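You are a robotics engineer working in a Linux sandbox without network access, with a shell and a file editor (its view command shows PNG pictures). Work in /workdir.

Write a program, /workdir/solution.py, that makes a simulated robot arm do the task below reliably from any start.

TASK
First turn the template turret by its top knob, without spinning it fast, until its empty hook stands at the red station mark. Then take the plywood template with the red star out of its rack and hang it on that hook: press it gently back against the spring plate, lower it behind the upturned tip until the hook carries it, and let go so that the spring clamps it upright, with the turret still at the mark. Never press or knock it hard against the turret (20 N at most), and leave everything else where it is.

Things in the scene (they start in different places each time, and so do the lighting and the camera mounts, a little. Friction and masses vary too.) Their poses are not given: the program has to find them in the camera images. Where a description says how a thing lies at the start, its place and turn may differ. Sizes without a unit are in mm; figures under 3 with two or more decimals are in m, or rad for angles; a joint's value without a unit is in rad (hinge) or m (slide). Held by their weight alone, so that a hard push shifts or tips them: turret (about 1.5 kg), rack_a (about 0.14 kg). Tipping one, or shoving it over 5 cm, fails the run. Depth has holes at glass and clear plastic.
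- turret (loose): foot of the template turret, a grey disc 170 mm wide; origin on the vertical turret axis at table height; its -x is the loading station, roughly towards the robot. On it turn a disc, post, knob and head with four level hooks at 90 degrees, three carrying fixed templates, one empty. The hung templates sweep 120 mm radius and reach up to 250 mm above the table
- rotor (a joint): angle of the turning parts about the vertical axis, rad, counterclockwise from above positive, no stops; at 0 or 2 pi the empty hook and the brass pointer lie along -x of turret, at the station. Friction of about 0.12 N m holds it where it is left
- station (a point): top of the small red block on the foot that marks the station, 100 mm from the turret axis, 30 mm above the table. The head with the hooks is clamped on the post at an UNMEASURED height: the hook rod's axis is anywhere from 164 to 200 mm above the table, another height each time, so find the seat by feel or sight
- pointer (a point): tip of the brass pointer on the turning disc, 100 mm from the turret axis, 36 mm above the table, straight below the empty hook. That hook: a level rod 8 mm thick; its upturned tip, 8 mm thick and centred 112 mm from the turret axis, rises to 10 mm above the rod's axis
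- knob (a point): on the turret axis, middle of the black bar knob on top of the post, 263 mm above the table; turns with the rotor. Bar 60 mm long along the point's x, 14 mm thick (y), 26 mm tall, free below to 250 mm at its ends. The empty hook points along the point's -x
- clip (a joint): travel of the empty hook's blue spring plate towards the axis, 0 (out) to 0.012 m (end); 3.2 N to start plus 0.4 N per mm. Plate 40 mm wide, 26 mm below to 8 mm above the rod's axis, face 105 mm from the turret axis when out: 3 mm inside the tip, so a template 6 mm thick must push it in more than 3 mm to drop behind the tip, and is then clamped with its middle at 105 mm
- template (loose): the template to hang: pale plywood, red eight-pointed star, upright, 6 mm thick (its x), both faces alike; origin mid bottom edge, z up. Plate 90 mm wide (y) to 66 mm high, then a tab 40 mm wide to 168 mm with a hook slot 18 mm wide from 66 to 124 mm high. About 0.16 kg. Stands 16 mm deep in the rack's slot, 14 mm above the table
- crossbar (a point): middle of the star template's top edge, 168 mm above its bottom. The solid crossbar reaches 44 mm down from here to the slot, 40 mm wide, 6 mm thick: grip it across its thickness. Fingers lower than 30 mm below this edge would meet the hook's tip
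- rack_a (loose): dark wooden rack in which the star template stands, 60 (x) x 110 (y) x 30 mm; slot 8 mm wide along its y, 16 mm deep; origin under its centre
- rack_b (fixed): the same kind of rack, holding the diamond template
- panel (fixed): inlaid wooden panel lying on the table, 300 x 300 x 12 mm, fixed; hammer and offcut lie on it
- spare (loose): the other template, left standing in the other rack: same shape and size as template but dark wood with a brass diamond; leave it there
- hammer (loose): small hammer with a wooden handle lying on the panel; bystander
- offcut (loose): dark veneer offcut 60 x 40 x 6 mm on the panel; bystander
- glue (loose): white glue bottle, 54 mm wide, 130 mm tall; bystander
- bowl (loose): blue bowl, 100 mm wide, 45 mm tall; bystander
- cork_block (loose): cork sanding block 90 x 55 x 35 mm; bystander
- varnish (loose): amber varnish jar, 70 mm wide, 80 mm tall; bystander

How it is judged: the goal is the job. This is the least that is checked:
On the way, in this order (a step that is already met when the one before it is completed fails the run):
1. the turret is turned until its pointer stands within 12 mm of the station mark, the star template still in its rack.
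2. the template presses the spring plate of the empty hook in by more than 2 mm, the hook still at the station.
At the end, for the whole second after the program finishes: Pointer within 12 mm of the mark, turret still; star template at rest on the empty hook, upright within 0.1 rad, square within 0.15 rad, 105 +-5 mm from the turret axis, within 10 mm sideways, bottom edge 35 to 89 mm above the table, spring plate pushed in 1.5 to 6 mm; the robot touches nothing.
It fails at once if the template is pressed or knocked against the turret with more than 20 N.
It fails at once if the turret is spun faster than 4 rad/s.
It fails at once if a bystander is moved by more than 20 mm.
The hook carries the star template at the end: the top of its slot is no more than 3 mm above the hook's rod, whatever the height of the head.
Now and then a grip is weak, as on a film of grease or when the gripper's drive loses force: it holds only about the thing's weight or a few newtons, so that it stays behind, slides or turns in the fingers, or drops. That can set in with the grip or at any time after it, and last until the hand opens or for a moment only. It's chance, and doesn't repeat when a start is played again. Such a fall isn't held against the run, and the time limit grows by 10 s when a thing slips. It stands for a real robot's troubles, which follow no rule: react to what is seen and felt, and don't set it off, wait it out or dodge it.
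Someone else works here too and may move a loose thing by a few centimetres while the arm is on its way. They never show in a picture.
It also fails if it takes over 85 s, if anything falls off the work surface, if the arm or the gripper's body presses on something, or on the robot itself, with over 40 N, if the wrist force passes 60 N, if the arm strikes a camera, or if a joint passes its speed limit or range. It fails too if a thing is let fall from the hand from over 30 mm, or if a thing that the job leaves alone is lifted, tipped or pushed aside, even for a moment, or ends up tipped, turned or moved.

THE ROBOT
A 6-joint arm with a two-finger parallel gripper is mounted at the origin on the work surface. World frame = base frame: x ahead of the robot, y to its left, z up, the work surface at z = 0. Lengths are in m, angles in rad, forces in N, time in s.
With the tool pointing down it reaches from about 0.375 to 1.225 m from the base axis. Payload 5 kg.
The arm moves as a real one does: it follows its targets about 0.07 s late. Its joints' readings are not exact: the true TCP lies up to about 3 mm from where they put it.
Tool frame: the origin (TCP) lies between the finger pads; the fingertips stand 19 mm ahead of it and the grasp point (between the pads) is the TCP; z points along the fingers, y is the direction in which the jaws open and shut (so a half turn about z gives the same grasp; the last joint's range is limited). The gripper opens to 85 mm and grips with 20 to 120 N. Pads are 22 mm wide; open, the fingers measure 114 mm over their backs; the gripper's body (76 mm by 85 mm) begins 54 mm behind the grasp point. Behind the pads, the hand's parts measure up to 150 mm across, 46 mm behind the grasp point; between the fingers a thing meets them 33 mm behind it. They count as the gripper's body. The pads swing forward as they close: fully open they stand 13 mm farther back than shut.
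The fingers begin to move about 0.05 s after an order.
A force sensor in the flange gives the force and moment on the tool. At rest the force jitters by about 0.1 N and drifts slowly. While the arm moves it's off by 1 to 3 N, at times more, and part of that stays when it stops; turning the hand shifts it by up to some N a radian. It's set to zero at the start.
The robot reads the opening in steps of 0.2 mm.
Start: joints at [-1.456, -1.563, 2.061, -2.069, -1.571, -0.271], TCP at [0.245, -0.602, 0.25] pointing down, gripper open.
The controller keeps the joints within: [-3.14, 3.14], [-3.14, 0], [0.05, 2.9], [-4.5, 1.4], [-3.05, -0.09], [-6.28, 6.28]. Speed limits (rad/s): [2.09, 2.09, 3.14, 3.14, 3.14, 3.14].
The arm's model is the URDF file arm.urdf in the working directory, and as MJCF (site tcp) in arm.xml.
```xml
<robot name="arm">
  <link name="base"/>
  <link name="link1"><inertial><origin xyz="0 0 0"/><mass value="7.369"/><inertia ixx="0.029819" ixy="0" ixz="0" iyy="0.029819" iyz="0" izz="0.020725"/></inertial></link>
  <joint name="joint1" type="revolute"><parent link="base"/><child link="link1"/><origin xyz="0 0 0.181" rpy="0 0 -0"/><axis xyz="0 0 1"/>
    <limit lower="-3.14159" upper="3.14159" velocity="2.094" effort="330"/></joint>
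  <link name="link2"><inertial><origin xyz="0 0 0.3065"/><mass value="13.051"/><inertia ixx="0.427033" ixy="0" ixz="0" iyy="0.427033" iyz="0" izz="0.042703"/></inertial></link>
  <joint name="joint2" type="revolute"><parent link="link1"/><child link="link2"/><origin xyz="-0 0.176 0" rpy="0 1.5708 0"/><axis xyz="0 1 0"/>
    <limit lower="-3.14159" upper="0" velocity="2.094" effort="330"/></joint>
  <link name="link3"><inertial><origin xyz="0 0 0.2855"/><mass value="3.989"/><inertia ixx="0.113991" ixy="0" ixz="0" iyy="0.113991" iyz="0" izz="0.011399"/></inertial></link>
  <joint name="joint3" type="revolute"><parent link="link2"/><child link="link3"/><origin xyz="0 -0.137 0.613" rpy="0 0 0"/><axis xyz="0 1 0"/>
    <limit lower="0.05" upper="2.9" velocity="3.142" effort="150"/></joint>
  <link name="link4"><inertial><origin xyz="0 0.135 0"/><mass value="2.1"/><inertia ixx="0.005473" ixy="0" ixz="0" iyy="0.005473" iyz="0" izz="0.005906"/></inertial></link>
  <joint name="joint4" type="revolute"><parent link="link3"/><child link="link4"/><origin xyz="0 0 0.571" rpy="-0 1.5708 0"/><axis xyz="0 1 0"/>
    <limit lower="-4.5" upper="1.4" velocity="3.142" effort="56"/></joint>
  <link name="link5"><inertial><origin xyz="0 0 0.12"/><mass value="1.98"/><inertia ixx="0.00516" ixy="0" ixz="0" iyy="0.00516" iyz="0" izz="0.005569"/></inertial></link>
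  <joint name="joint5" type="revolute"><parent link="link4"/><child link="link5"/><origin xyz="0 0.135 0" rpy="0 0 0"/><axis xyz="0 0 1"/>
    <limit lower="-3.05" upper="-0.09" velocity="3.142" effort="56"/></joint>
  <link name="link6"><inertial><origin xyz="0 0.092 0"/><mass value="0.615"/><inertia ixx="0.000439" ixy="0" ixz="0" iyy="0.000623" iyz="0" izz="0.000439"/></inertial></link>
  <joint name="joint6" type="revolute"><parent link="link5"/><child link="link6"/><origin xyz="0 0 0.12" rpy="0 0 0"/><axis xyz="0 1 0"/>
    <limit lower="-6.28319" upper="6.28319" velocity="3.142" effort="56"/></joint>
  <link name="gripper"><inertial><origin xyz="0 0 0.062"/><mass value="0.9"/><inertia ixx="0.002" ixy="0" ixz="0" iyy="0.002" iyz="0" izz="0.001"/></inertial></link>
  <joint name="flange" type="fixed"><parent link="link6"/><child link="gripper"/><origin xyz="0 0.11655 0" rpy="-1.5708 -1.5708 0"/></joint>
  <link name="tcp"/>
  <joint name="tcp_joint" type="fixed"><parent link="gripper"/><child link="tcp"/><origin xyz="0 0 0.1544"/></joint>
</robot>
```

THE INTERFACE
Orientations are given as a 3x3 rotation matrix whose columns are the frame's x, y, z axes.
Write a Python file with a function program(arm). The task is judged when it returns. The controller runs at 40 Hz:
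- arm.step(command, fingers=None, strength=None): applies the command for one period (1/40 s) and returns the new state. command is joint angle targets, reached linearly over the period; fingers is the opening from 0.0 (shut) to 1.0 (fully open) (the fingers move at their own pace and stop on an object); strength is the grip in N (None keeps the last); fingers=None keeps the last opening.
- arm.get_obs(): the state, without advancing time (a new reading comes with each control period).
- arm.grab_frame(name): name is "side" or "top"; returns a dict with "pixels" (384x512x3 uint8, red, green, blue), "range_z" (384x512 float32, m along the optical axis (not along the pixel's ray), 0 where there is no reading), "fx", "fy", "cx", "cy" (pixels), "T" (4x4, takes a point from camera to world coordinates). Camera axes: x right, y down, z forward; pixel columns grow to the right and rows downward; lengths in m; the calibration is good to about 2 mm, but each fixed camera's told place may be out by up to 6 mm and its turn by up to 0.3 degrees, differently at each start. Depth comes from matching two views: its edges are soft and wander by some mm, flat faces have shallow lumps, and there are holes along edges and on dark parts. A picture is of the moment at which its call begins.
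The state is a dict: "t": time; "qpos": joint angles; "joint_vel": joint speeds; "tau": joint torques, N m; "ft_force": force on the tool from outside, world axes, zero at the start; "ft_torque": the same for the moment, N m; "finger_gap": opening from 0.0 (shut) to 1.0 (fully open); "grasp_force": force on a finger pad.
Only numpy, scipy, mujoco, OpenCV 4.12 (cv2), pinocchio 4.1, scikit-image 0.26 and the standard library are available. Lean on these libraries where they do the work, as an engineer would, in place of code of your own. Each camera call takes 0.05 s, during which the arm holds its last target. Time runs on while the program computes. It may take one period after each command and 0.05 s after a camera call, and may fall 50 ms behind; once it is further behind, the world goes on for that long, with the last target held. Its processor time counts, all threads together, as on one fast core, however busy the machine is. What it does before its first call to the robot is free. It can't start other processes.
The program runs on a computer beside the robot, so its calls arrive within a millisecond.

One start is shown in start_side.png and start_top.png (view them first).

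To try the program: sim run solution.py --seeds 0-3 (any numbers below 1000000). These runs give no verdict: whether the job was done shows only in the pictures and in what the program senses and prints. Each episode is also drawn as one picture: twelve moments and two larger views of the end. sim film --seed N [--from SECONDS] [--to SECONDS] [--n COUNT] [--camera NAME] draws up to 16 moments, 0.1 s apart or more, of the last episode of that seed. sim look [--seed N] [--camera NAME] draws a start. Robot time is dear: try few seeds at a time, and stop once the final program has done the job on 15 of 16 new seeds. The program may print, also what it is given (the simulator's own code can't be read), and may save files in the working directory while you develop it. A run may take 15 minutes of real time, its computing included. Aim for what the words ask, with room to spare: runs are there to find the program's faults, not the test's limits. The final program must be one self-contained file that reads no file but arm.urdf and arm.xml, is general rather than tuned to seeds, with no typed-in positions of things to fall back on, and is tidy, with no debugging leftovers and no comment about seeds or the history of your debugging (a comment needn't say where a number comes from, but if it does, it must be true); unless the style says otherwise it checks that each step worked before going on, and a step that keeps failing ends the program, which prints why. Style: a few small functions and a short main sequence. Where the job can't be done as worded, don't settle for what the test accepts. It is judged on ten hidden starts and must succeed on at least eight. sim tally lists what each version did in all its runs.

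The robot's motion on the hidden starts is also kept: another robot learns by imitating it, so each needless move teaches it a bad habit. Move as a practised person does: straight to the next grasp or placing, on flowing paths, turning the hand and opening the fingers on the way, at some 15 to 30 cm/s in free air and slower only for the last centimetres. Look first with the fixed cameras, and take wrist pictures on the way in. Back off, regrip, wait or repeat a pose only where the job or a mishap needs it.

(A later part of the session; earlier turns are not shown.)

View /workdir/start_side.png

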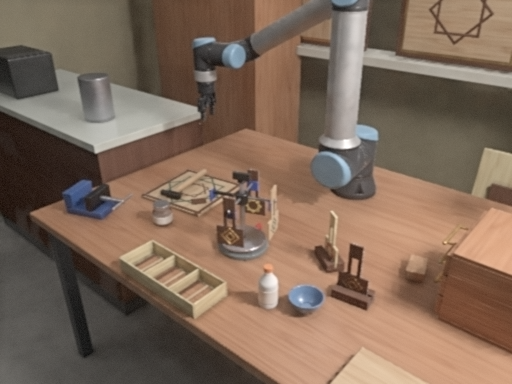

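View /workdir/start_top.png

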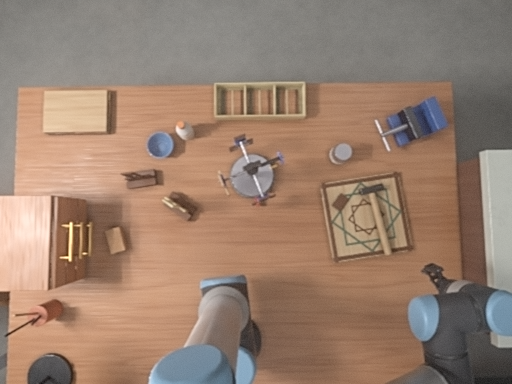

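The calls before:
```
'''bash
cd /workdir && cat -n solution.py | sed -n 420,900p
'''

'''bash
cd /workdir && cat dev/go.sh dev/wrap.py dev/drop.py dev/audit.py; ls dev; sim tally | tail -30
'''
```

```text
   420	
   421	
   422	class Scene:
   423	    """What the fixed cameras tell: the turret, the bearing of its mark, the rack and the obstacles."""
   424	
   425	    def __init__(self, arm):
   426	        self.arm = arm
   427	        frames = {name: arm.grab_frame(name) for name in ("top", "side")}
   428	        self.fixes = {name: levelling(frame) for name, frame in frames.items()}
   429	        top, side = (View(frame, self.fixes[name]) for name, frame in frames.items())
   430	        self.side = side
   431	        from_top, from_side = find_turret(top, side)
   432	        mark, strength = find_mark(top, from_top, np.arctan2(-from_top[Y], -from_top[X]), 0.7)
   433	        self.to_turn, self.sure_of_mark = wrap(mark - from_top[YAW]), strength > PLAIN
   434	        rack_from_top, rack_from_side = find_rack(top, side, from_top)
   435	        # From above, shadows blur the rack's ends; the side camera places it better along its slot.
   436	        slot, across = rotation(rack_from_top)[:, 1], side.T[:3, 0]
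   437	        discord = (rack_from_side - rack_from_top - from_side + from_top)[:3] @ across
   438	        rack_from_top[:3] += slot * discord * (slot @ across) / ((slot @ across) ** 2 + 0.15)
   439	        compromise = 0.35 * (from_side + rack_from_side - from_top - rack_from_top)[:3] / 2
   440	        from_top[YAW] = (from_top[YAW] + from_side[YAW]) / 2
   441	        self.turret = Thing("turret", TURRET, TURRET_FREE, shifted(from_top, compromise), from_side)
   442	        self.rack = Thing("template's rack", RACKED, RACK_FREE, shifted(rack_from_top, compromise), rack_from_side)
   443	        self.fixes["top"][:3, 3] += compromise
   444	        self.pale_at_first, points = top.tint["pale"], top.cloud().reshape(-1, 3)
   445	        self.obstacles = points[in_reach(points) & (points[:, 2] > 0.052)
   446	                                & (np.linalg.norm(points[:, :2] - from_top[:2], axis=1) > 0.15)
   447	                                & (np.linalg.norm(points[:, :2] - rack_from_top[:2], axis=1) > 0.065)]
   448	
   449	    def look(self, name="side"):
   450	        return View(self.arm.grab_frame(name), self.fixes[name])
   451	
   452	    def at_mark(self):
   453	        """Check from above that the mark does not show beside the pointer, which covers it when they are in line."""
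   454	        top, pose = self.look("top"), self.turret.pose
   455	        uv, distance = top.project(np.array([[pose[:3] + 0.1 * heading(pose[YAW] + a) for a in (-0.4, 0, 0.4)]]))
   456	        depth = sample(top.depth, uv)
   457	        if ((depth > 0) & (depth < distance - 0.3)).any():
   458	            return True  # the arm is in the way
   459	        pose = refine(TURRET_FROM_ABOVE, search(TURRET_FROM_ABOVE, pose[None], [top], TURRET_FREE)[0], [top], TURRET_FREE)
   460	        mark, strength = find_mark(top, pose, pose[YAW], 0.7)
   461	        self.to_turn, self.sure_of_mark = (mark - pose[YAW]) * (strength > PLAIN), True
   462	        return abs(self.to_turn) < 0.1
   463	
   464	    def best_moment(self, angle):
   465	        """After how much of this turn the side camera has its last clear view of the mark between the templates."""
   466	        pose, turns = self.turret.pose, np.linspace(angle, 0, 40)
   467	        turns = turns[(abs(turns - angle) > 0.45) & (abs(turns - angle) < 1.6)]
   468	        points = place(MARK[::3], pose + angle * np.eye(7)[YAW])
   469	        shown = [TURRET.exposed(points, pose + turn * np.eye(7)[YAW], self.side).sum() for turn in turns]
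   470	        return turns[ndimage.uniform_filter1d(np.float64(shown), 5).argmax()] if len(turns) else np.inf
   471	
   472	    def rack_is_full(self, view):
   473	        return view.shows(place(RACKED.filling["pale"], self.rack.sight(view)))
   474	
   475	    def find_fallen(self):
   476	        """The pose of the template lying on the table, found as a pale patch that was not there at first."""
   477	        top = self.look("top")
   478	        cloud = top.cloud()
   479	        labels, _ = ndimage.label((top.tint["pale"] > 0.5) & (self.pale_at_first < 0.5) & (cloud[..., 2] < 0.06) & in_reach(cloud))
   480	        sizes = np.bincount(labels.ravel(), minlength=2)[1:]
   481	        if sizes.max() < 100:
   482	            raise Failure("the template has fallen out of sight")
   483	        middle = [*cloud[labels == sizes.argmax() + 1].mean(0)[:2], THICKNESS / 2]
   484	        poses = [pose_of(middle + 0.1 * heading(yaw), yaw, np.pi / 2) for yaw in np.arange(0, 2 * np.pi, 0.1)]
   485	        grid, free = np.arange(-0.02, 0.021, 0.01), {X: 0.008, Y: 0.008, YAW: 0.06}
   486	        return refine(TEMPLATE, search(TEMPLATE, around(poses, {X: grid, Y: grid}), [top], free)[0], [top], free)
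   487	
   488	    def tall_things(self):
   489	        """Points of what a carried template or a low hand can run into, and the height that clears each."""
   490	        points = np.vstack([self.obstacles, place(TURRET.edges[::4], self.turret.pose)])
   491	        return KDTree(points[:, :2]), np.where(np.arange(len(points)) < len(self.obstacles), 0.19, 0.28)
   492	
   493	    def template_near(self, view, pose, shape, free, grid):
   494	        """Fit the template about a pose near the hook, measured against the turret; None if it is not there."""
   495	        bias = self.turret.bias
   496	        view.screens = [(TURRET, self.turret.pose + bias)]
   497	        found = search(shape, around(shifted(pose, bias[:3]), grid), [view], free)[0]
   498	        found = refine(shape, found, [view], free)
   499	        if not view.shows(place(CROSSBAR_FACE * [1, 1, 1, 0, 0, 0] + np.r_[0, 0, 0, shape.axis], found)):
   500	            return None
   501	        return pose_of(found[:3] - bias[:3] + found[JOINT] * rotation(found) @ shape.axis, *found[YAW:JOINT])
   502	
   503	    def template_in_hand(self, view, at, held):
   504	        """Measure how the template sits in the hand, which is at this pose; it can only shift and turn along the pads."""
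   505	        edgewise = abs(np.sin(held[YAW])) > 0.7
   506	        shape, swing = (TEMPLATE_EDGEWISE, LEAN) if edgewise else (TEMPLATE, TILT)
   507	        expected, slides = compose(at, held), {JOINT: 0.006, Z: 0.006}
   508	        grid = {Z: [0, -0.008, -0.016, 0.008], JOINT: [0, -0.008, 0.008]}
   509	        swings = np.arange(-0.4, 0.41, 0.05) if edgewise else [0, -0.08, 0.08]
   510	        found = self.template_near(view, expected, shape, slides | {swing: 0.03}, grid | {swing: swings})
   511	        if found is not None and abs(found[swing] - expected[swing]) < 0.05 and not edgewise:
   512	            found = self.template_near(view, np.r_[found[:YAW], expected[YAW:]], shape, slides, {})
   513	        return held if found is None else compose(inverse(at), found)
   514	
   515	
   516	# ---------------------------------------------------------------- moving
   517	
   518	class Hand:
   519	    """Moves the tool through poses; with all angles zero it points down and its jaws close along x."""
   520	
   521	    DOWN = np.array([[0.0, 1, 0], [1, 0, 0], [0, 0, -1]])
   522	
   523	    def __init__(self, arm):
   524	        self.arm, self.model = arm, mujoco.MjModel.from_xml_path("arm.xml")
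   525	        self.data = mujoco.MjData(self.model)
   526	        self.obs = arm.get_obs()
   527	        self.joints, self.target = self.obs["qpos"].copy(), np.zeros(7)
   528	        self.target, self.pending = self.pose, np.zeros((0, 7))
   529	        self.start = self.target
   530	        self.opening, self.strength, self.width = FULL_OPENING, 30, 0.0
   531	        self.tare()
   532	
   533	    def forward(self, joints):
   534	        self.data.qpos[:] = joints
   535	        mujoco.mj_kinematics(self.model, self.data)
   536	        return self.data.site_xpos[0].copy(), self.data.site_xmat[0].reshape(3, 3) @ self.DOWN.T
   537	
   538	    @property
   539	    def pose(self):
   540	        position, turn = self.forward(self.obs["qpos"])
   541	        yaw, lean, tilt = Rotation.from_matrix(turn).as_euler("ZYX")
   542	        return pose_of(position, self.target[YAW] + wrap(yaw - self.target[YAW]), lean, tilt)
   543	
   544	    @property
   545	    def goal(self):
   546	        return self.target + self.pending.sum(0)
   547	
   548	    @property
   549	    def gap(self):
   550	        return self.obs["finger_gap"] * FULL_OPENING
   551	
   552	    @property
   553	    def force(self):
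   554	        return self.obs["ft_force"] - self.zero_force
   555	
   556	    def tare(self):
   557	        self.zero_force, self.zero_moment = self.obs["ft_force"].copy(), self.obs["ft_torque"].copy()
   558	
   559	    def side_force(self, below=0.0):
   560	        """Horizontal force on a spot below the TCP, from the wrist moment, which is much steadier than the force."""
   561	        lever = SENSOR_TO_TCP * rotation(self.target)[2, 2] + below
   562	        return np.cross([0, 0, 1], self.obs["ft_torque"] - self.zero_moment) / lever
   563	
   564	    def nearest(self, pose):
   565	        """This pose or its twin with the fingers swapped: the one with less turning that keeps the last joint in range."""
   566	        yaw = self.goal[YAW] + wrap(pose[YAW] - self.goal[YAW], np.pi)
   567	        last_joint = self.joints[5] - (yaw - self.target[YAW])
   568	        yaw += np.pi * np.sign(last_joint) * (abs(last_joint) > 5.0)
   569	        return pose_of(pose[:3], yaw, *pose[LEAN:JOINT] * np.round(np.cos(yaw - pose[YAW])))
   570	
   571	    def step(self):
   572	        self.target, self.pending = self.target + self.pending[:1].sum(0), self.pending[1:]
   573	        jacobian, wanted = np.empty((6, 6)), rotation(self.target)
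   574	        for _ in range(2):
   575	            position, turn = self.forward(self.joints)
   576	            mujoco.mj_comPos(self.model, self.data)
   577	            mujoco.mj_jacSite(self.model, self.data, jacobian[:3], jacobian[3:], 0)
   578	            error = np.r_[self.target[:3] - position, Rotation.from_matrix(wanted @ turn.T).as_rotvec()]
   579	            self.joints = self.joints + np.linalg.solve(jacobian, error)
   580	        self.obs = self.arm.step(self.joints, self.opening / FULL_OPENING, self.strength)
   581	
   582	    def plan(self, pose, speed=0.27, ramp=0.6):
   583	        """Add a smoothed straight move to what is pending; returns the periods until the next can blend in."""
   584	        change = pose - self.goal
   585	        ticks = int(max(np.linalg.norm(change[:3]), 0.16 * abs(change[YAW:JOINT]).max()) / speed / DT) + 1
   586	        shares = np.convolve(np.ones(ticks), np.hanning(round(ramp / DT) + 2)[1:-1])
   587	        self.pending = np.pad(self.pending, ((0, max(0, len(shares) - len(self.pending))), (0, 0)))
   588	        self.pending[:len(shares)] += np.outer(shares / shares.sum(), change)
   589	        return ticks
   590	
   591	    def run(self, ticks, until=None):
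   592	        """Go on for some periods; stops where it is and returns True as soon as until() holds."""
   593	        for _ in range(ticks):
   594	            self.step()
   595	            if until and until():
   596	                self.target, self.pending = (self.target + self.pose) / 2, self.pending[:0]
   597	                return True
   598	        return False
   599	
   600	    def move(self, pose, speed=0.27, ramp=0.6, until=None):
   601	        return self.run(self.plan(pose, speed, ramp), until)
   602	
   603	    def settle(self, until=None, early=0.0):
   604	        return self.run(len(self.pending) + 2 - round(early / DT), until)
   605	
   606	    def brake(self):
   607	        """Drop what is pending, slowing down smoothly."""
   608	        self.pending = self.pending[:8] * np.linspace(1, 0, 10)[1:len(self.pending[:8]) + 1, None]
   609	        self.settle()
   610	
   611	    def give_way(self, softness=0.0009):
   612	        """Drift with the sideways force for one period, and lean lightly on what is gripped; returns that force."""
   613	        force, gripping = self.side_force(), self.obs["grasp_force"] > 10
   614	        force *= max(0, 1 - 0.3 / (np.linalg.norm(force) + 1e-9))
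   615	        force[2] = gripping * (self.force[2] - np.clip(self.force[2], 2, 6))
   616	        self.target = shifted(self.target, DT * np.clip(force, -4.5, 4.5) * [softness, softness, 0.0009])
   617	        self.step()
   618	        return force
   619	
   620	    def grip(self, width, strength, softness):
   621	        """Close gently, letting the thing centre the hand; tells whether something of this width is held firmly."""
   622	        self.width, self.strength = width, strength
   623	        self.settle()
   624	        self.run(20, lambda: self.gap < self.opening + 0.008)
   625	        self.tare()
   626	        while self.obs["grasp_force"] < 10 and self.opening > 0:
   627	            self.opening = max(0.0, self.opening - 0.001)
   628	            self.give_way(0.003)
   629	        self.opening = 0.0
   630	        for tick in range(40):
   631	            if np.linalg.norm(self.give_way(softness)[:2]) < 1.5 and tick > 2:
   632	                break
   633	        return abs(self.gap - width) < 0.003 and not self.weak()
   634	
   635	    def weak(self):
   636	        return self.obs["grasp_force"] < 0.4 * self.strength
   637	
   638	    def empty(self):
   639	        return self.gap < self.width / 3
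   640	
   641	    def release(self, opening):
   642	        self.opening = opening
   643	        self.run(4)
   644	
   645	
   646	# ---------------------------------------------------------------- the job
   647	
   648	def come_down(hand, scene, thing, grasp_of):
   649	    """Lower the open fingers around a thing, looking on the way in and on arrival in case it has been moved."""
   650	    def bumped():
   651	        return hand.force[2] > 6 or np.linalg.norm(hand.side_force()) > 4
   652	
   653	    for _ in range(TRIES):
   654	        pose = grasp_of(thing.pose)
   655	        hand.move(raised(pose, 0.024), 0.14, 0.4)
   656	        hand.plan(pose, 0.04, 0.4)
   657	        while hand.target[Z] > pose[Z] + 0.032:
   658	            hand.step()
   659	        hand.tare()
   660	        if thing.follow(scene.look()):
   661	            hand.brake()
   662	        elif hand.settle(bumped, early=0.15):
   663	            hand.move(raised(hand.goal, 0.01), 0.1, 0.1)
   664	            thing.follow(scene.look())
   665	        elif not thing.follow(scene.look()):
   666	            return
   667	        hand.move(raised(hand.goal, pose[Z] + 0.035 - hand.goal[Z]), 0.12, 0.3)
   668	        hand.move(raised(grasp_of(thing.pose), 0.04), 0.12, 0.3)
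   669	    raise Failure(f"could not get the fingers around the {thing.name}")
   670	
   671	
   672	def close_on(hand, width, strength, softness):
   673	    """Grip, and grip afresh if the grip is weak; tells whether it holds."""
   674	    for _ in range(2):
   675	        hand.opening = width + 0.016
   676	        if hand.grip(width, strength, softness):
   677	            return True
   678	        hand.release(width + 0.016)
   679	    return False
   680	
   681	
   682	def turn_knob(hand, scene):
   683	    """Turn the gripped knob, yielding sideways; returns where the axis is felt to be, or None if the grip gave way.
   684	
   685	    If the mark was not plainly seen before, it is sighted on the way and the turn corrected."""
   686	    start, gap, turret = hand.goal[YAW], hand.gap, scene.turret
   687	    moment = np.inf if scene.sure_of_mark else scene.best_moment(scene.to_turn)
   688	    hand.plan(hand.goal + scene.to_turn * np.eye(7)[YAW], 0.24, 0.7)
   689	    off_centre, jaws, places = 0.0, [], []
   690	    while len(hand.pending):
   691	        jaw, turning, turned = heading(hand.target[YAW]), hand.pending[0, YAW], hand.pose[YAW] - start
   692	        if abs(turned) > abs(moment):
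   693	            moment, pose = np.inf, turret.pose + turret.bias + turned * np.eye(7)[YAW]
   694	            mark, strength = find_mark(scene.look(), pose, turret.pose[YAW] + scene.to_turn, 0.4)
   695	            if strength > PLAIN:
   696	                hand.plan(hand.goal + (mark - turret.pose[YAW] - scene.to_turn) * np.eye(7)[YAW], 0.04, 0.4)
   697	                scene.to_turn = mark - turret.pose[YAW]
   698	        hand.target = shifted(hand.target, off_centre * turning * jaw)
   699	        off_centre += 0.002 * turning * hand.give_way() @ jaw
   700	        jaws.append(heading(hand.pose[YAW]))
   701	        places.append(jaws[-1] @ (hand.pose[:3] + hand.side_force() / 8000))
   702	        if hand.gap > gap + 0.003:
   703	            hand.brake()
   704	            return None
   705	    return np.linalg.lstsq(np.array(jaws), np.array(places), rcond=None)[0]
   706	
   707	
   708	def turn_turret(hand, scene):
   709	    turret, rack = scene.turret, scene.rack
   710	
   711	    def grasp_of(pose):
   712	        return hand.nearest(pose_of([pose[X], pose[Y], KNOB_GRIP_HEIGHT], pose[YAW] + np.pi / 2))
   713	    hand.move(raised(grasp_of(turret.pose), 0.075))
   714	    for _ in range(TRIES):
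   715	        hand.opening = FULL_OPENING
   716	        come_down(hand, scene, turret, grasp_of)
   717	        axis = turn_knob(hand, scene) if close_on(hand, KNOB_WIDTH, 30, 0.0009) else None
   718	        angle, hand.opening = scene.to_turn, APPROACH_OPENING
   719	        hand.run(2)
   720	        turret.pose = turret.pose + angle * np.eye(7)[YAW]
   721	        seen = turret.sight(scene.look(), turns=[0] if axis is not None else np.linspace(-angle, 0, 30))
   722	        scene.to_turn = wrap(turret.pose[YAW] - seen[YAW])
   723	        hand.move(raised(hand.goal, 0.055), 0.2, 0.4)
   724	        if axis is not None and abs(angle) > 0.7:
   725	            error = pose_of(axis - turret.pose[:3])
   726	            rack.pose, rack.bias = rack.pose + error, rack.bias - error
   727	            scene.fixes["top"][:3, 3] += error[:3]
   728	            turret.pose = turret.pose + error
   729	            turret.bias[:3] = (seen - turret.pose)[:3]
   730	        if abs(scene.to_turn) < 0.05:
   731	            return
   732	        turret.pose = seen - turret.bias
   733	    raise Failure("could not turn the turret to its mark")
   734	
   735	
   736	def take_from_rack(hand, scene):
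   737	    """Grip the crossbar and draw the template out of the slot, provided the turret is seen to be at its mark."""
   738	    def grasp_of(pose):
   739	        return hand.nearest(pose_of([pose[X], pose[Y], RACKED_TOP - GRIP_DEPTH], pose[YAW]))
   740	    for _ in range(TRIES):
   741	        hand.opening = APPROACH_OPENING
   742	        if np.linalg.norm((hand.goal - scene.rack.pose)[:2]) > 0.05:
   743	            hand.move(raised(grasp_of(scene.rack.pose), 0.12))
   744	        hand.move(raised(grasp_of(scene.rack.pose), 0.06), 0.2, 0.4)
   745	        come_down(hand, scene, scene.rack, grasp_of)
   746	        hand.opening = THICKNESS + 0.016
   747	        if not scene.at_mark():
   748	            hand.move(raised(hand.goal, 0.16))
   749	            turn_turret(hand, scene)
   750	        elif close_on(hand, THICKNESS, 60, 0.002):
   751	            in_slot = hand.goal
   752	            if not hand.move(raised(in_slot, 0.048), 0.12, 0.3, hand.weak):
   753	                return BY_THE_CROSSBAR
   754	            if not hand.empty():
   755	                hand.move(in_slot, 0.04, 0.15, lambda: hand.force[2] > 4) or hand.settle()
   756	        hand.release(APPROACH_OPENING)
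   757	    raise Failure("could not take the template from its rack")
   758	
   759	
   760	def on_hook(turret, radius=CLAMPED, clearance=0.0):
   761	    """Pose of the template square to the empty hook, with the top of its slot this far above the rod."""
   762	    pose = turret.pose
   763	    top = pose[:3] + radius * heading(pose[YAW]) + [0, 0, pose[JOINT] + ROD_RADIUS + CROSSBAR + clearance]
   764	    return pose_of(top, pose[YAW])
   765	
   766	
   767	def holding(hand, template, held):
   768	    """The hand pose that puts the held template at the given pose, with either face forward."""
   769	    options = [compose(template + turn * np.eye(7)[YAW], inverse(held)) for turn in (0, np.pi)]
   770	    pose = max(options, key=lambda option: np.cos(hand.nearest(option)[YAW] - option[YAW]))
   771	    pose[YAW] = hand.nearest(pose)[YAW]
   772	    return pose
   773	
   774	
   775	def route(start, end, held, scene):
   776	    """Waypoints of a short path on which the carried template keeps clear of the turret and other tall things."""
   777	    tree, tops = scene.tall_things()
   778	    bottom_edge = np.array([[*compose(held, pose_of([0, y, -LENGTH]))[:3], 0, 0, 0] for y in (-0.045, 0, 0.045)])
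   779	    grid = np.linspace(-0.12, 0.12, 7)
   780	    vias = around((start + end) / 2, {X: grid, Y: grid, Z: [0]})
   781	    paths = [[start, (start + via) / 2, via, end] for via in vias if np.hypot(via[X], via[Y]) > 0.35]
   782	    paths += [[start, raised(start, height), raised(start + share * (end - start), height), end]
   783	              for height in (0.17, 0.26) for share in (0.5, 0.75, 1)]
   784	    paths = np.array(paths)
   785	    poses = np.linspace(paths[:, :-1], paths[:, 1:], 8, axis=2).reshape(-1, 7)
   786	    points = place(bottom_edge, poses).reshape(len(paths), -1, 3)[:, 6:]
   787	    distance, nearest = tree.query(points[..., :2])
   788	    room = np.maximum(distance, points[..., 2] - tops[nearest]).min(1)
   789	    length = np.linalg.norm(np.diff(paths, axis=1)[..., :3], axis=2).sum(1)
   790	    return paths[np.argmin(length + 15 * np.maximum(0.04 - room, 0))][1:]
   791	
   792	
   793	def carry(hand, scene, held):
   794	    """Bring the template before the hook; tells whether it is still in the hand."""
   795	    path = route(hand.goal, holding(hand, on_hook(scene.turret, 0.175, THREAD_CLEARANCE), held), held, scene)
   796	    for pose in path:
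   797	        for _ in range(hand.plan(pose)):
   798	            if hand.empty():
   799	                hand.brake()
   800	                return False
   801	            hand.step()
   802	    return True
   803	
   804	
   805	def thread(hand, scene, held):
   806	    """Pass the slot over the hook's tip until the template meets the spring plate.
   807	
   808	    Returns how the template sits in the hand, or None if it has been lost."""
   809	    turret, nudge = scene.turret, np.zeros(3)
   810	
   811	    def before_hook(radius):
   812	        return holding(hand, shifted(on_hook(turret, radius, THREAD_CLEARANCE), nudge), held)
   813	
   814	    def push():
   815	        return hand.side_force(0.06) @ heading(turret.pose[YAW])
   816	
   817	    def touching():
   818	        return push() > 2 or hand.empty()
   819	
   820	    for _ in range(TRIES + 1):
   821	        hand.move(before_hook(0.15), 0.1, 0.5)
   822	        hand.settle(early=0.2)
   823	        if hand.empty():
   824	            return None
   825	        hand.tare()
   826	        at, view = hand.pose, scene.look()
   827	        turret.follow(view)
   828	        held, outward = scene.template_in_hand(view, at, held), heading(turret.pose[YAW])
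   829	        correction = abs(before_hook(0.15) - hand.goal)
   830	        if correction[:3].max() > 0.015 or correction[LEAN:].max() > 0.05:
   831	            continue
   832	        met = (hand.move(before_hook(AT_TIP + 0.004), 0.08, 0.3, touching)
   833	               or hand.move(before_hook(AT_PLATE - 0.008), 0.02, 0.2, touching))
   834	        if hand.empty():
   835	            return None
   836	        early = (hand.pose - before_hook(AT_PLATE))[:3] @ outward
   837	        if met and early < (AT_TIP - AT_PLATE) / 2:
   838	            return compose(inverse(hand.pose), on_hook(turret, AT_PLATE, THREAD_CLEARANCE))
   839	        if met:  # a rail of the slot has met the tip; the twist on the wrist tells which one
   840	            sideways = np.cross([0, 0, 1], outward)
   841	            contact = -(hand.obs["ft_torque"] - hand.zero_moment)[2] / push()
   842	            nudge += 0.004 * sideways * np.sign(contact - rotation(hand.pose) @ held[:3] @ sideways)
   843	    raise Failure("could not pass the slot over the hook")
   844	
   845	
   846	def seat(hand, scene, held, clearance):
   847	    """Press the spring plate in and lower the template behind the tip; tells whether the rod was felt to carry it."""
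   848	    def pressed(height):
   849	        return holding(hand, on_hook(scene.turret, AT_PLATE - PRESS, height), held)
   850	    hand.move(pressed(clearance), 0.02, 0.15, lambda: np.linalg.norm(hand.side_force(0.06)) > 9)
   851	    hand.settle(early=0.1)
   852	    if hand.move(pressed(0.005), 0.022, 0.15, lambda: hand.force[2] > 7):
   853	        return False
   854	    sliding = hand.force[2]
   855	    return hand.move(pressed(-0.007), 0.007, 0.15, lambda: hand.force[2] > sliding + 3)
   856	
   857	
   858	def reseat(hand, scene, height):
   859	    """Grip a template that hangs too high on the hook, and seat it."""
   860	    pose = holding(hand, on_hook(scene.turret, CLAMPED + 0.001, height), BY_THE_CROSSBAR)
   861	    hand.opening = THICKNESS + 0.02
   862	    hand.move(raised(pose, 0.04), 0.15, 0.4)
   863	    hand.tare()
   864	    if hand.move(pose, 0.06, 0.3, lambda: hand.force[2] > 6) or not close_on(hand, THICKNESS, 60, 0.0):
   865	        return False
   866	    return seat(hand, scene, BY_THE_CROSSBAR, max(height, 0.005) + 0.003)
   867	
   868	
   869	def let_go(hand, scene):
   870	    """Open, rise and look; returns the picture and how high the template hangs above its seat, None if it is not there."""
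   871	    hand.release(hand.width + 0.016)
   872	    hand.move(raised(hand.goal, 0.055), 0.15, 0.4)
   873	    hand.settle()
   874	    view = scene.look()
   875	    scene.turret.follow(view)
   876	    seated = on_hook(scene.turret)
   877	    found = scene.template_near(view, seated, TEMPLATE, {JOINT: 0.004, Z: 0.004}, {Z: [0, 0.006, 0.012]})
   878	    return view, None if found is None else found[Z] - seated[Z]
   879	
   880	
   881	def hang(hand, scene, held):
   882	    held = thread(hand, scene, held) if carry(hand, scene, held) else None
   883	    return held is not None and seat(hand, scene, held, THREAD_CLEARANCE)
   884	
   885	
   886	def hang_template(hand, scene):
   887	    felt_seat = hang(hand, scene, take_from_rack(hand, scene))
   888	    for _ in range(TRIES):
   889	        view, height = let_go(hand, scene)
   890	        if height is None:
   891	            held = take_from_rack(hand, scene) if scene.rack_is_full(view) else pick_up_fallen(hand, scene)
   892	            felt_seat = hang(hand, scene, held)
   893	        elif height > (0.005 if felt_seat else 0.0025):
   894	            felt_seat = reseat(hand, scene, height)
   895	        else:
   896	            return
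   897	    raise Failure("the template does not come to hang on the hook")
   898	
   899	
   900	def pinch_pose(hand, scene, point, yaw):
```

```text
cd /workdir; (cat solution.py; echo "AUDIT=${AUDIT:-1}"; cat dev/wrap.py $EXTRA) > dev/x.py
sim run dev/x.py --seeds $1 > dev/out.txt 2>&1
python - <<'P'
import re,os
s=None
for l in open('/workdir/dev/out.txt'):
    m=re.match(r'seed (\d+):',l)
    if m: s=m[1]
    m=re.search(r'tag (\S+)',l)
    if m:
        try: os.rename(f'/workdir/dev/run_{m[1]}.pkl',f'/workdir/dev/r{s}.pkl')
        except OSError: pass
    elif 'printed:' not in l and 'drawn, picture' not in l: print(l.rstrip().replace("peaks (forces smoothed over 0.04 s; joint_speed as a share of its limit)","peaks"))
P
cat dev/out.txt >> dev/allout.txt

# ---- dev wrapper
import pickle,time,sys
np.set_printoptions(precision=1,suppress=True,linewidth=200)
class Rec:
    def __init__(s,arm): s.a=arm;s.log=[];s.frames=[];s.notes={}
    def get_obs(s): return s.a.get_obs()
    def step(s,q,f=None,st=None):
        o=s.a.step(q,f,st);s.log.append((o,np.array(q),f));return o
    def grab_frame(s,n):
        o=s.a.get_obs();f=s.a.grab_frame(n);s.frames.append((n,o,f));return f
_G={}
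def _spy(owner,name,show):
    fn=getattr(owner,name) if owner else globals()[name]
    def w(*a,**k):
        r=fn(*a,**k);show(r,*a);return r
    setattr(owner,name,w) if owner else globals().__setitem__(name,w)
def _t(): return '%5.2f'%_G['hand'].obs['t']
_spy(Hand,'__init__',lambda r,h,*a:_G.update(hand=h))
def _sc(r,s,*a):
    _G.update(scene=s,t0=s.turret.pose.copy());I=[0,1,3,6]
    print('turret',s.turret.pose[I]*1000,'bias',s.turret.bias[I]*1000,'turn %.2f'%s.to_turn,'rack',s.rack.pose[I]*1000,'bias',s.rack.bias[I]*1000)
_spy(Scene,'__init__',_sc)
_spy(Thing,'sight',lambda r,t,*a:(abs(r-t.bias-t.pose)[[0,1,3]]>[.0015,.0015,.02]).any() and print(_t(),'sight',t.name,(r-t.bias-t.pose)[[0,1,3,6]]*1000))
_spy(Hand,'grip',lambda r,h,*a:print(_t(),'grip',r,'gap %.1f F %.0f'%(h.gap*1000,h.obs['grasp_force'])))
_spy(None,'turn_knob',lambda r,h,*a:print(_t(),'axis-est',None if r is None else (r-_G['scene'].turret.pose[:3])[:2]*1000,'hand-axis',None if r is None else (h.pose[:3]-r)[:2]*1000))
_spy(None,'route',lambda r,*a:print(_t(),'route',[p[:3]*1000 for p in r]))
_spy(Scene,'at_mark',lambda r,s:print(_t(),'at_mark',r,'%.1f mm'%(s.to_turn*100)))
_spy(Scene,'template_near',lambda r,s,v,p,*a:print(_t(),'template_near',r if r is None else compose(inverse(p),r)[[0,1,2,4,5]]*1000))
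def _th(r,h,s,*a):
    _G['z']=h.pose[2];print(_t(),'thread',r is not None,'radius %.1f'%((h.pose-s.turret.pose)[:3]@heading(s.turret.pose[YAW])*1000))
_spy(None,'thread',_th)
_spy(None,'seat',lambda r,h,s,*a:print(_t(),'seat',r,'dz %.1f'%((h.pose[2]-_G['z']+THREAD_CLEARANCE)*1000),h.force))
_spy(None,'find_mark',lambda r,v,t,n,sp:print(_t(),'mark %.3f (near %.3f) %.0f'%(r[0]%6.2832,n%6.2832,r[1])))
_H=[]
_spy(Scene,'template_near',lambda r,s,v,p,*g:_H.append(dict(t=_G['hand'].obs['t'],prior=p,found=r,grid=g,tu=s.turret.pose.copy(),bias=s.turret.bias.copy())))
_program=program
def program(arm):
    arm=Rec(arm);tag=f"{time.time():.4f}";print('tag',tag)
    try:
        _program(arm)
        h=_G['hand'];s=_G['scene'];print(_t(),'END')
        if AUDIT:
            h.move(raised(h.goal,.42-h.goal[2]));h.move(pose_of([.3,-.45,.42],h.goal[YAW]+wrap(0,np.pi),0,0),.4);h.settle()
            top,side=s.look('top'),s.look()
            g=np.arange(-.012,.013,.004)
            tu=search(TURRET_FROM_ABOVE,around(s.turret.pose,{X:g,Y:g}),[top],TURRET_FREE)[0];tu=refine(TURRET_FROM_ABOVE,tu,[top],TURRET_FREE)
            arm.notes=dict(tu=tu,fixes=s.fixes,ts=s.turret.pose+s.turret.bias)
            print('audit top-robot',(tu-s.turret.pose)[[0,1,3]]*1000)
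    finally:
        g=np.array([(o['t'],o['grasp_force'],o['finger_gap']*85) for o,q,f in arm.log if f==0]);k=[i for i in range(6,len(g)) if g[i,0]-g[i-6,0]<.3 and g[i-1,1]-g[i,1]>1.5]
        if k: print('force drops',[tuple(g[i].round(1).tolist()) for i in k[:8]])
        pickle.dump(dict(log=arm.log,frames=arm.frames,notes=arm.notes),open(f"/workdir/dev/run_{tag}.pkl","wb"))
_carry=carry;_step=Rec.step
def carry(hand,scene,held):
    if 'drop' not in _G:
        rng=np.random.default_rng(int(abs(_G['t0'][0])*1e3)//3);_G['drop']=hand.obs['t']+rng.uniform(*DROP);print('forced drop at %.2f'%_G['drop'])
    return _carry(hand,scene,held)
def _s(s,q,f=None,st=None):
    if 0<_G['hand'].obs['t']-_G.get('drop',99)<.15: f=8/85
    return _step(s,q,f,st)
Rec.step=_s
DROP=(0.1,2.2)
import sys,pickle;sys.path.insert(0,'/workdir')
from solution import *
np.set_printoptions(precision=1,suppress=True,linewidth=200)
def crop(view,c,r,size,marks=()):
    u,v=view.project(np.array(c))[0].astype(int);k=size/(2*r)
    im=cv2.resize(view.pixels[v-r:v+r,u-r:u+r,::-1],(size,size),interpolation=cv2.INTER_CUBIC)
    for P in marks:
      for p in (view.project(P)[0]-[u-r,v-r]+.5)*k-.5: cv2.circle(im,tuple(np.round(p).astype(int).tolist()),1,(0,255,0),-1)
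    return im
if __name__=="__main__":
  T=[]
  for s in sys.argv[1:]:
    R=pickle.load(open(f'dev/r{s}.pkl','rb'));N=R['notes']
    if not N: continue
    top,side=[View(f,N['fixes'][n]) for n,o,f in R['frames'][-2:]]
    tu=N['tu'];ts=refine(TURRET,search(TURRET,N['ts'][None],[side],TURRET_FREE)[0],[side],TURRET_FREE)
    side.T[:3,3]+=(tu-ts)[:3];out=heading(tu[YAW]);lat=heading(tu[YAW]+np.pi/2)
    p0=pose_of(tu[:3]+.105*out+[0,0,tu[JOINT]+.048],tu[YAW]);fr={X:.004,Y:.004,Z:.004,TILT:.03}
    p,sc=search(TEMPLATE,p0[None],[top,side],fr);p=refine(TEMPLATE,p,[top,side],fr)
    slot=p[:3]+rotation(p)@[0,0,-.044]-tu[:3]
    mk,st=find_mark(top,tu,tu[YAW],.7);mk=(mk-tu[YAW])*100
    print(s,'score %.2f radial %.1f lateral %.1f gap above rod %.1f tilt %.3f mark off %.1f mm (strength %.0f)'%(sc,slot@out*1000,slot@lat*1000,(slot[2]-tu[JOINT]-.004)*1000,p[TILT],mk,st))
    a=crop(top,tu[:3]+.06*out+[0,0,.13],28,380);b=crop(side,tu[:3]+.04*out+[0,0,.14],48,380);cv2.putText(a,s,(5,25),0,.8,(0,0,0),2)
    T.append(np.vstack([a,b]))
  n=min(4,len(T));T+=[T[0]*0]*(-len(T)%n)
  cv2.imwrite('dev/a.png',np.vstack([np.hstack(T[i:i+n]) for i in range(0,len(T),n)]))
a.png
all_side.png
all_top.png
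allout.txt
audit.py
cap.py
dims.py
drop.py
e1.py
fall.py
go.sh
inhand.py
lat.py
lvl.py
mk.py
mk2.py
mk3.py
mk4.py
motion.py
o.png
o0.png
o1.png
o2.png
o3.png
obs.py
out.txt
plot.py
program.py
r0.pkl
r1.pkl
r10.pkl
r11.pkl
r12.pkl
r13.pkl
r14.pkl
r15.pkl
r16.pkl
r17.pkl
r18.pkl
r19.pkl
r2.pkl
r20.pkl
r21.pkl
r22.pkl
r23.pkl
r24.pkl
r25.pkl
r26.pkl
r27.pkl
r28.pkl
r29.pkl
r3.pkl
r4.pkl
r5.pkl
r6.pkl
r7.pkl
r8.pkl
r9.pkl
rec.py
ren.sh
s0.pkl
s1.pkl
s10.pkl
s11.pkl
s2.pkl
s3.pkl
s4.pkl
s5.pkl
s6.pkl
s7.pkl
s8.pkl
s9.pkl
sc.py
t_side.png
t_top.png
tilt.py
tm.py
tv.py
v0.png
v1.png
v2.png
v2.py
v3.png
view.py
vision.py
wrap.py
x.py
version 1, dev/cap.py: 12 runs, on seeds 0-11; peak wrist force 0 N, highest fall 0 mm, largest shift of a thing to be left alone 0 mm
version 2, dev/x.py: 3 runs, on seeds 0-2; peak wrist force 11 N, highest fall 0 mm, largest shift of a thing to be left alone 7 mm
version 3, dev/x.py: 4 runs, on seeds 0-3; peak wrist force 15 N, highest fall 0 mm, largest shift of a thing to be left alone 6 mm
version 4, dev/x.py: 4 runs, on seeds 0-3; peak wrist force 10 N, highest fall 0 mm, largest shift of a thing to be left alone 0 mm
version 5, dev/x.py: 8 runs, on seeds 1-8; peak wrist force 9 N, highest fall 0 mm, largest shift of a thing to be left alone 2 mm
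version 6, dev/x.py: 12 runs, on seeds 9-20; peak wrist force 11 N, highest fall 1 mm, largest shift of a thing to be left alone 13 mm
version 7, dev/x.py: 8 runs, on seeds 21-28; peak wrist force 64 N, highest fall 74 mm, largest shift of a thing to be left alone 1 mm
version 8, dev/x.py: 3 runs, on seeds 25,27-28; peak wrist force 48 N, highest fall 57 mm, largest shift of a thing to be left alone 0 mm
version 9, dev/x.py: 4 runs, on seeds 23,26,28-29; peak wrist force 27 N, highest fall 47 mm, largest shift of a thing to be left alone 0 mm
The program as it stands hasn't run.
```

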